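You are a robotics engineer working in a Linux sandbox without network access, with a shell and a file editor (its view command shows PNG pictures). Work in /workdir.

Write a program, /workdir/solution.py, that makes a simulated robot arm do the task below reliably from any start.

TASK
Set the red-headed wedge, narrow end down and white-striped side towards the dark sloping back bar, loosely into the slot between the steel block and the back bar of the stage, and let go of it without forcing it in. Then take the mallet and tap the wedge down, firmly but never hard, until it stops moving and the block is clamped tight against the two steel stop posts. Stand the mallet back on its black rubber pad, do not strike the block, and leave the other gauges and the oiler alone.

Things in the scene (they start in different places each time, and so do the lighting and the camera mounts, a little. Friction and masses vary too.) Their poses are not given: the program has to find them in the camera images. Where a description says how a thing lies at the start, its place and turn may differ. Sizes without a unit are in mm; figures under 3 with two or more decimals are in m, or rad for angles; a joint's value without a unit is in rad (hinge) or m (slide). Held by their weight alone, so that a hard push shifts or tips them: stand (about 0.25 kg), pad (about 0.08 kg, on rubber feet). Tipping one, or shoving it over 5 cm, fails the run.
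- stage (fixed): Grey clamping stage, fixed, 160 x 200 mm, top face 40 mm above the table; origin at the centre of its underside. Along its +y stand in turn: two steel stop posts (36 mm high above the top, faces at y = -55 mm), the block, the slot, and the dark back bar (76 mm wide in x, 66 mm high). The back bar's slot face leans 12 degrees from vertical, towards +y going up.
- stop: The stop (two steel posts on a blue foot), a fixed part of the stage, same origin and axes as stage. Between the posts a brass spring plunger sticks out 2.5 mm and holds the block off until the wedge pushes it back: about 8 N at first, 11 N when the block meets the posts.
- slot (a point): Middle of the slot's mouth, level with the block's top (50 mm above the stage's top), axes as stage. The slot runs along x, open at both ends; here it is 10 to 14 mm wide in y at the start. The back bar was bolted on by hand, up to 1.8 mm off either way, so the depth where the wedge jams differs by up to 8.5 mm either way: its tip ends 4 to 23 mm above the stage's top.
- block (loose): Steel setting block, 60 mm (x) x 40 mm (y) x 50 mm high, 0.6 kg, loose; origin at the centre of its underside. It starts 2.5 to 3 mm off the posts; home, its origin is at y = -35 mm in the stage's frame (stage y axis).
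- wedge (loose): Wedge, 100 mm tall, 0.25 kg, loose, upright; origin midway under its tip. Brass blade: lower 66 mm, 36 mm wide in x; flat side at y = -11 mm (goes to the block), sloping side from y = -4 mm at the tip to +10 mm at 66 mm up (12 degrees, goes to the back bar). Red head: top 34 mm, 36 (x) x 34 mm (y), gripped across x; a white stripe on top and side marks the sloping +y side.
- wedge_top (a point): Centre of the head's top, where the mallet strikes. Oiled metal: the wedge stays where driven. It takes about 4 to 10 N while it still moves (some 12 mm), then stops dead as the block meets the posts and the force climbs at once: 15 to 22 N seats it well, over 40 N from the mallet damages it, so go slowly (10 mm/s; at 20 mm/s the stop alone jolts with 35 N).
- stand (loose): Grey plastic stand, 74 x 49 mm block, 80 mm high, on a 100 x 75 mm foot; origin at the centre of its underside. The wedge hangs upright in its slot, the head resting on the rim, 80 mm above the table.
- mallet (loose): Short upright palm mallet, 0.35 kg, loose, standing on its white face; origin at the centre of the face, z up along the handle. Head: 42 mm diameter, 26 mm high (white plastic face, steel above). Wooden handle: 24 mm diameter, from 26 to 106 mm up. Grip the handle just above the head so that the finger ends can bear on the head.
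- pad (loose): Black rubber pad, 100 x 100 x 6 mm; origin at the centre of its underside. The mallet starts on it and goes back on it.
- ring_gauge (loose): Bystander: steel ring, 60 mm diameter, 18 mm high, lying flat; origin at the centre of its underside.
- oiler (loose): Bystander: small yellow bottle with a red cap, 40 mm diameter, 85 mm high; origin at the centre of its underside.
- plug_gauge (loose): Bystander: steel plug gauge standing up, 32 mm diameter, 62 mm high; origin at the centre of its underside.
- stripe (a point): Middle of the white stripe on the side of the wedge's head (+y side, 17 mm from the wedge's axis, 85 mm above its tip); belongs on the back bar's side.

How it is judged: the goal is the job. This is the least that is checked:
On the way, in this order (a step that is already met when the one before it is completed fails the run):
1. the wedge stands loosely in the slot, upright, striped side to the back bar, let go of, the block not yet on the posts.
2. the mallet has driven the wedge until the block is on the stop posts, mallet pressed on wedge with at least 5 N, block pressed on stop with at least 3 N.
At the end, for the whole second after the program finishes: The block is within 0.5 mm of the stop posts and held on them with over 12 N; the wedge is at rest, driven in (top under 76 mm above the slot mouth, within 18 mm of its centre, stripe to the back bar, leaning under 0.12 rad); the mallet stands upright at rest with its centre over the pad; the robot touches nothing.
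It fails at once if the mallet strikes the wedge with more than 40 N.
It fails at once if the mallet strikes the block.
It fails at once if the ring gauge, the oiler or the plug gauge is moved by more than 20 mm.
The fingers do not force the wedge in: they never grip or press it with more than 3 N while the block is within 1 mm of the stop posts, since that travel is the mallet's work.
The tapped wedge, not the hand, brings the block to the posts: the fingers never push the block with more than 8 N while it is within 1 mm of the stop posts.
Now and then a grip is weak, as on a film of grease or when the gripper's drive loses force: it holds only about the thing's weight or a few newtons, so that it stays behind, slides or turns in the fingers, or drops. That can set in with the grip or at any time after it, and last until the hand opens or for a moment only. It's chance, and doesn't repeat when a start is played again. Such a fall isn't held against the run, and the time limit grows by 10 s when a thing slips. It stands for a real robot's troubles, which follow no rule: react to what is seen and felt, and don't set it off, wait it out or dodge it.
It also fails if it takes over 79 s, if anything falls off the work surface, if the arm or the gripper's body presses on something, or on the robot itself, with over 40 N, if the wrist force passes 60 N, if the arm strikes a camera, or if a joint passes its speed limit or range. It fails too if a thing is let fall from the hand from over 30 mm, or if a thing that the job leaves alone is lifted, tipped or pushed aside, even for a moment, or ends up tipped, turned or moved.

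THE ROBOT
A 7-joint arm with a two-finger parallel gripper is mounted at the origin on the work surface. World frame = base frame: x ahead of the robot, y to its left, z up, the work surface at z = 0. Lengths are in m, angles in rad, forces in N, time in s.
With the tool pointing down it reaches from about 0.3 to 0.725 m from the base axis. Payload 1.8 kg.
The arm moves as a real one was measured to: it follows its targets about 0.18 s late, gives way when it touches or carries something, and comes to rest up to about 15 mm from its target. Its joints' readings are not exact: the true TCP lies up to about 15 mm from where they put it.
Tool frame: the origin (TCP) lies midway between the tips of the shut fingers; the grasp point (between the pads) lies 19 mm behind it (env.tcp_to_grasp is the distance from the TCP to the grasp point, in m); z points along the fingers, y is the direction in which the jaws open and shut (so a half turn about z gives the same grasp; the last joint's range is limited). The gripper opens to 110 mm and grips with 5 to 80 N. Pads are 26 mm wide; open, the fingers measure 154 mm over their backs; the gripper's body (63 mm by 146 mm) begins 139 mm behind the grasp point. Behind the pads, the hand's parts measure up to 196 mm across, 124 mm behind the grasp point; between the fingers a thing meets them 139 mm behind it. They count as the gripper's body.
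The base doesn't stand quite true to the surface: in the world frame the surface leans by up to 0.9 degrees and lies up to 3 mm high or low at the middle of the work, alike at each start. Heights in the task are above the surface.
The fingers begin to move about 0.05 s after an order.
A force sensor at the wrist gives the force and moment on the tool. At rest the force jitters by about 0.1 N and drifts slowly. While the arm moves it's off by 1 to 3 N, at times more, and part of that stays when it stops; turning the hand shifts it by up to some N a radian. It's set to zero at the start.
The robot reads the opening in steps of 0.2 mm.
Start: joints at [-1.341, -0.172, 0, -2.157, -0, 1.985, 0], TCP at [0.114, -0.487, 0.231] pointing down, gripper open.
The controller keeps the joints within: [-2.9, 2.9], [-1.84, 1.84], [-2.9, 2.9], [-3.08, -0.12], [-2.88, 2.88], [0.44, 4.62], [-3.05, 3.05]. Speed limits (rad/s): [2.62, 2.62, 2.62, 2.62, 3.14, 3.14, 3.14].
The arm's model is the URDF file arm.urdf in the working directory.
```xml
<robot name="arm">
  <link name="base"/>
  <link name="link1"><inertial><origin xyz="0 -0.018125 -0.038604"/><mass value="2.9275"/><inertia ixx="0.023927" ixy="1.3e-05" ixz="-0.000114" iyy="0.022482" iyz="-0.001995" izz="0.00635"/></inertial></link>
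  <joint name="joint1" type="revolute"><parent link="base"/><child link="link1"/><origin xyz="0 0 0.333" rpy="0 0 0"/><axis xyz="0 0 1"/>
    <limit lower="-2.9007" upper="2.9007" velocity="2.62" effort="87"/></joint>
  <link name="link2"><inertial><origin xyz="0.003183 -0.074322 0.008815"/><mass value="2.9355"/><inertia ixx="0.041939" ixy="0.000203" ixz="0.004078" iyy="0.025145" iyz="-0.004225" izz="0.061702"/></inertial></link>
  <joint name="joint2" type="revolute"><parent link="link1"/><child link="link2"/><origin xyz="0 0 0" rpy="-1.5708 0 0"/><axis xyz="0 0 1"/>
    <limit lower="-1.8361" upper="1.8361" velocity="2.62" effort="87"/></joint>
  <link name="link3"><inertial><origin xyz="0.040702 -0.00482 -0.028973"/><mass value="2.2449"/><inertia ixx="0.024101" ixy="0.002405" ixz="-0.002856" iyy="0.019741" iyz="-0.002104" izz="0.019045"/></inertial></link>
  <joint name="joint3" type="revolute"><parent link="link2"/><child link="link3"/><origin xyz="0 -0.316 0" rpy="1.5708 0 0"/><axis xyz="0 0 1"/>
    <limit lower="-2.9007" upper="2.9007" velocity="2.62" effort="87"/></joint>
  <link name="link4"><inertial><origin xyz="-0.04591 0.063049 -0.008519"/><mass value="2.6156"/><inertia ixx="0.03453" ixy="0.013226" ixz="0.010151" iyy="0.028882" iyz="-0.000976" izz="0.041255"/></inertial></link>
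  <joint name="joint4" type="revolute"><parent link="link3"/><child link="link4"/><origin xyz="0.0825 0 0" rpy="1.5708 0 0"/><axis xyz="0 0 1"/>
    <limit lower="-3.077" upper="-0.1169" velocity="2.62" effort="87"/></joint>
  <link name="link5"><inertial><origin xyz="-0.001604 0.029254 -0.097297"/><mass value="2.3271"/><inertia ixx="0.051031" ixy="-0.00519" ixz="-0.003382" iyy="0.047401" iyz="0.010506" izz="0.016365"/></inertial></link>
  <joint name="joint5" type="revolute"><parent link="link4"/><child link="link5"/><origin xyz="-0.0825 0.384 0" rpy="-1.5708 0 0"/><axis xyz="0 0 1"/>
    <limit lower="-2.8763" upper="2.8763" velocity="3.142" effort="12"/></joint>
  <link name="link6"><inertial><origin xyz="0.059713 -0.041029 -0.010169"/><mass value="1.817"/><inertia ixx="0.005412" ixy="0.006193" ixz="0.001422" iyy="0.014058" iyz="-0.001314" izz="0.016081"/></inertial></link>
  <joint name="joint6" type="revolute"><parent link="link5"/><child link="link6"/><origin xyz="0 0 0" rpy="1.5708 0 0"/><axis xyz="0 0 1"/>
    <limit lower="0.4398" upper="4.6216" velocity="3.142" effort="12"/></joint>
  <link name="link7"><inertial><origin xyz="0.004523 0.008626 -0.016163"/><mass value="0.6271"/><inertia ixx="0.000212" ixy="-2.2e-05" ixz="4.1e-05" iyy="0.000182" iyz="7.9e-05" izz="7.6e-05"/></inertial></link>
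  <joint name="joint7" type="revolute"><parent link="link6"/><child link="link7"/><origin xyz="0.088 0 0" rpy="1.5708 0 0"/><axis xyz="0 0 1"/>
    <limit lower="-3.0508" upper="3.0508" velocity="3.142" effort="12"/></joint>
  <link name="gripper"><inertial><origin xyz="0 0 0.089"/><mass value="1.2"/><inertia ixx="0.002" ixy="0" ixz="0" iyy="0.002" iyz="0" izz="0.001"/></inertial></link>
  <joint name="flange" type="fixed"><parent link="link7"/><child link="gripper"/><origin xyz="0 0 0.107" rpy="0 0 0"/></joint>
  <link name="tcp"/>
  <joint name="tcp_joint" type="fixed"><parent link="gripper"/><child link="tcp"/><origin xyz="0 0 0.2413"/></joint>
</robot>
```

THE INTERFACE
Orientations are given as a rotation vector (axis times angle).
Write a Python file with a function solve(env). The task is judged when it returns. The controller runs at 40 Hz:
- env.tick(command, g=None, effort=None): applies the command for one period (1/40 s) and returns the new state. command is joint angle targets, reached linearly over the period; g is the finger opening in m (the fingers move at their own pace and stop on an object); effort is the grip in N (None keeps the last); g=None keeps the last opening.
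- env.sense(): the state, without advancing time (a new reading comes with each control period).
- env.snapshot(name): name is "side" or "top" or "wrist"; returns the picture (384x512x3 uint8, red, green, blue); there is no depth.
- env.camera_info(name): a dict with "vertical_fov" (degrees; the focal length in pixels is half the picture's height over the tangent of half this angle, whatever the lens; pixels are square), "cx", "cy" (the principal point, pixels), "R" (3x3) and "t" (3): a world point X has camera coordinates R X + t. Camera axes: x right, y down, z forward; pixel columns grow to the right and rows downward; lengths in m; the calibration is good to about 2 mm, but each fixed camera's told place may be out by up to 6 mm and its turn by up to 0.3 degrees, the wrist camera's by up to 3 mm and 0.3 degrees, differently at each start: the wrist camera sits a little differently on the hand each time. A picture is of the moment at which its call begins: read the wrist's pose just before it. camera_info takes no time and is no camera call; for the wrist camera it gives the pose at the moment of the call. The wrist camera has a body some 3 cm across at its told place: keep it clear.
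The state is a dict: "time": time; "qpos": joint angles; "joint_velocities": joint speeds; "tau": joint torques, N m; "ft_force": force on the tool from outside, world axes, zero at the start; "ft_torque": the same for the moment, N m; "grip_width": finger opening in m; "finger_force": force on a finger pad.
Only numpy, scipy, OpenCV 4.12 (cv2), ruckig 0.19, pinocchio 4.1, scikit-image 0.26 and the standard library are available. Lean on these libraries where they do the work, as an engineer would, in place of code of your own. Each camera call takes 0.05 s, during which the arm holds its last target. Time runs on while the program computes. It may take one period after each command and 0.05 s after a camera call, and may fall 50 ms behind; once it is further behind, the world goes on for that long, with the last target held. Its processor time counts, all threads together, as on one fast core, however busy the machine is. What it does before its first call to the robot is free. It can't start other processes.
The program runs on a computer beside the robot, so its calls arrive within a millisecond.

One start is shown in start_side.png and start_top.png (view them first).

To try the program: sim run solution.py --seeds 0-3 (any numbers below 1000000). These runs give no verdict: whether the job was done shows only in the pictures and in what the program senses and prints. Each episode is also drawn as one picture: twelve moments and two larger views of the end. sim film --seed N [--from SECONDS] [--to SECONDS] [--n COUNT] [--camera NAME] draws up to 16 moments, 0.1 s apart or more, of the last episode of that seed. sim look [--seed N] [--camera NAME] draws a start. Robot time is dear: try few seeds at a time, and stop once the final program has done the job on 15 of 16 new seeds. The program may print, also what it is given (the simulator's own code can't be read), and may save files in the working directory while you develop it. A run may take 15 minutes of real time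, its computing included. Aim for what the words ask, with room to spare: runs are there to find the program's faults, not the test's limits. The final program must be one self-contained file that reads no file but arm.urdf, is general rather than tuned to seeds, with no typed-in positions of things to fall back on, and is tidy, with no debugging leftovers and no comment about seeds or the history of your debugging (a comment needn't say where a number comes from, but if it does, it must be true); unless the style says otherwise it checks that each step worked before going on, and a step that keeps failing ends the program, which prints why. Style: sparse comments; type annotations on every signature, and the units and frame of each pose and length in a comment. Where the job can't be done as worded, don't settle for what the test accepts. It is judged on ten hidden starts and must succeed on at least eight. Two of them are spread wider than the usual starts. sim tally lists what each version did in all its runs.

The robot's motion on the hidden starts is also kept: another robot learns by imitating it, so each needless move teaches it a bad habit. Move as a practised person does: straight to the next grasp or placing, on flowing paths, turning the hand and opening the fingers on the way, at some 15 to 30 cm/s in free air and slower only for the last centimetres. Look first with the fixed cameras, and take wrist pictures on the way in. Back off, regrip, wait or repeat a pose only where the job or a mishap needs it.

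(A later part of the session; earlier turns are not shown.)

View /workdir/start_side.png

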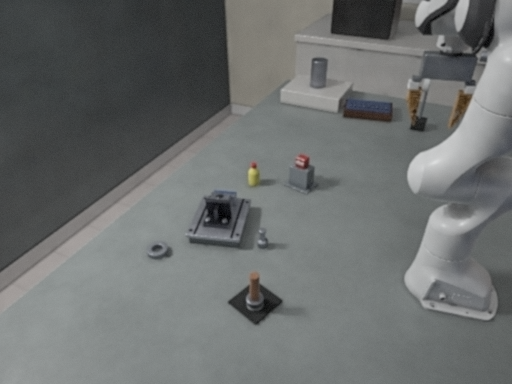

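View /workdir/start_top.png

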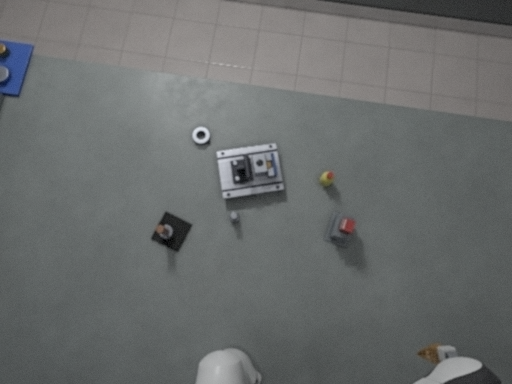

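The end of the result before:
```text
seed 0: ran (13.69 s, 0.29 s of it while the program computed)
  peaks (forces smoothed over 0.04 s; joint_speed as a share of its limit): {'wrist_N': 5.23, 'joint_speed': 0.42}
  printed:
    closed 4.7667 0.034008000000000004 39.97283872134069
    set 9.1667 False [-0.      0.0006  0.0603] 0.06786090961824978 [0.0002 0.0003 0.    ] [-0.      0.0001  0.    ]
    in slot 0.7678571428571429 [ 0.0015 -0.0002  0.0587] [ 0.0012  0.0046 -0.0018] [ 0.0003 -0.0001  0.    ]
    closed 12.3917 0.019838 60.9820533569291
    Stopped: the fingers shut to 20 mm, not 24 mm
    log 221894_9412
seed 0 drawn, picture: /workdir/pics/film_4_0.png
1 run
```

```bash
cd /workdir; python dev/show.py 221894_9412 0 99 v
```

View /workdir/pics/a.png

View /workdir/pics/b.png

View /workdir/pics/film_4_0.png

```text
0.00 n364 0.92/332 [699.5954 -87.6852  -0.5224] [-0.0006  0.001  -0.3388]
0.00 n356 0.65/69 [608.3272 226.6299  13.9847] [ 0.     -0.0001 -0.2333]
0.00 n696 0.84/113 [ 418.8656 -225.3174    6.0179] [-0.0002  0.0004 -0.0011]
0.00 n196 0.88/86 [ 411.3784 -228.3262   -0.1293] [ 0.0001  0.     -0.0672]
0.42 n100 0.82/82 [ 112.204  -486.8027  232.501 ] [ 2.4607 -1.9507  0.0017]
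3.44 n356 0.80/8 [613.1414 225.8397  14.2855] [-0.     -0.0003 -0.2372]
3.77 n356 0.85/90 [612.7137 224.4934  14.174 ] [ 0.     -0.0002 -0.2727]
4.09 n356 0.80/85 [612.457  224.7297  13.8376] [-0.0002 -0.0003 -0.2658]
4.79 n356 0.56/69 [611.7119 223.4951  13.008 ] [-0.022   0.0022 -0.2652]
5.12 n356 0.54/67 [612.37   222.6616  22.9367] [-0.0348 -0.0006 -0.2622]
5.44 n356 0.74/91 [613.6343 222.5635  90.6543] [-0.0219 -0.0067 -0.2598]
5.77 n356 0.73/90 [624.4003 189.8276 130.7353] [-0.0179 -0.0052 -0.271 ]
6.09 n356 0.68/84 [644.8319 104.6444 130.7658] [-0.0158 -0.0036 -0.2908]
6.42 n356 0.64/78 [665.0422  17.734  130.3472] [-0.0137 -0.0032 -0.3073]
6.42 n364 0.98/351 [706.4552 -96.6029   1.3989] [-0.0033 -0.0022 -0.3413]
6.42 n240 0.99/229 [706.4887 -96.716    1.1338] [-0.0041 -0.0026 -0.3416]
6.42 n44 0.98/43 [706.6367 -96.8254   1.1337] [-0.004  -0.0026 -0.3419]
6.42 n80 0.96/77 [706.5568 -96.4856   1.1353] [-0.0041 -0.0027 -0.3416]
6.74 n356 0.60/73 [687.5183 -64.2397 129.5427] [-0.0158 -0.0025 -0.3245]
6.74 n364 0.98/255 [705.381  -97.1243   0.2342] [-0.0169 -0.0041 -0.3424]
6.74 n240 0.99/180 [705.3657 -97.2605  -0.0289] [-0.0161 -0.0046 -0.3428]
6.74 n44 0.98/43 [705.697  -97.0603  -0.0314] [-0.0161 -0.0046 -0.3428]
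6.74 n80 0.95/35 [705.3735 -97.1822  -0.0278] [-0.0161 -0.0048 -0.3428]
7.07 n356 0.54/65 [702.8877 -95.586  115.6541] [-0.0141 -0.0002 -0.336 ]
7.07 n364 0.98/197 [704.5414 -97.7031  -0.8315] [-0.0249 -0.0042 -0.3429]
7.07 n240 0.99/150 [704.4894 -97.8301  -1.1216] [-0.0244 -0.0045 -0.343 ]
7.07 n44 1.00/44 [704.7689 -97.5895  -1.1261] [-0.0244 -0.0045 -0.3432]
7.07 n80 0.00/0 [704.4972 -97.7517  -1.1211] [-0.0244 -0.0047 -0.3429]
9.64 n364 0.95/238 [704.2334 -96.6446   0.0783] [-0.0104 -0.0062 -0.3419]
9.64 n240 0.98/165 [704.2466 -96.6552   0.0045] [-0.0107 -0.0067 -0.3423]
9.64 n44 0.95/42 [704.4956 -96.7992   0.0079] [-0.0107 -0.0067 -0.3422]
9.64 n80 1.00/38 [704.5232 -95.7823   0.0023] [-0.0108 -0.007  -0.3422]
9.64 n356 0.77/86 [705.364  -96.6657  58.7111] [-0.0088 -0.0024 -0.3441]
10.79 n696 0.87/116 [ 420.6943 -235.4487    9.7759] [-0.0133  0.0005 -0.0011]
10.79 n196 0.91/89 [ 414.9951 -237.7701    4.8011] [-0.0011  0.0003 -0.0667]
11.14 n696 0.77/102 [ 420.8124 -235.1867    7.6558] [-0.0175 -0.0026 -0.0011]
11.14 n196 0.92/88 [ 414.1104 -238.0088    5.6396] [-0.0017  0.0002 -0.0627]
11.47 n696 0.92/121 [ 420.522  -234.7419    9.3937] [-0.0164 -0.0044 -0.001 ]
11.47 n196 0.86/74 [ 413.4976 -237.6437    5.7979] [-0.0038  0.0005 -0.0607]
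11.79 n696 0.89/118 [ 420.2795 -233.9183    9.0381] [-0.0161 -0.0049 -0.001 ]
11.79 n196 0.97/73 [ 413.1929 -236.6695    5.2082] [-0.0072  0.0001 -0.0618]
```

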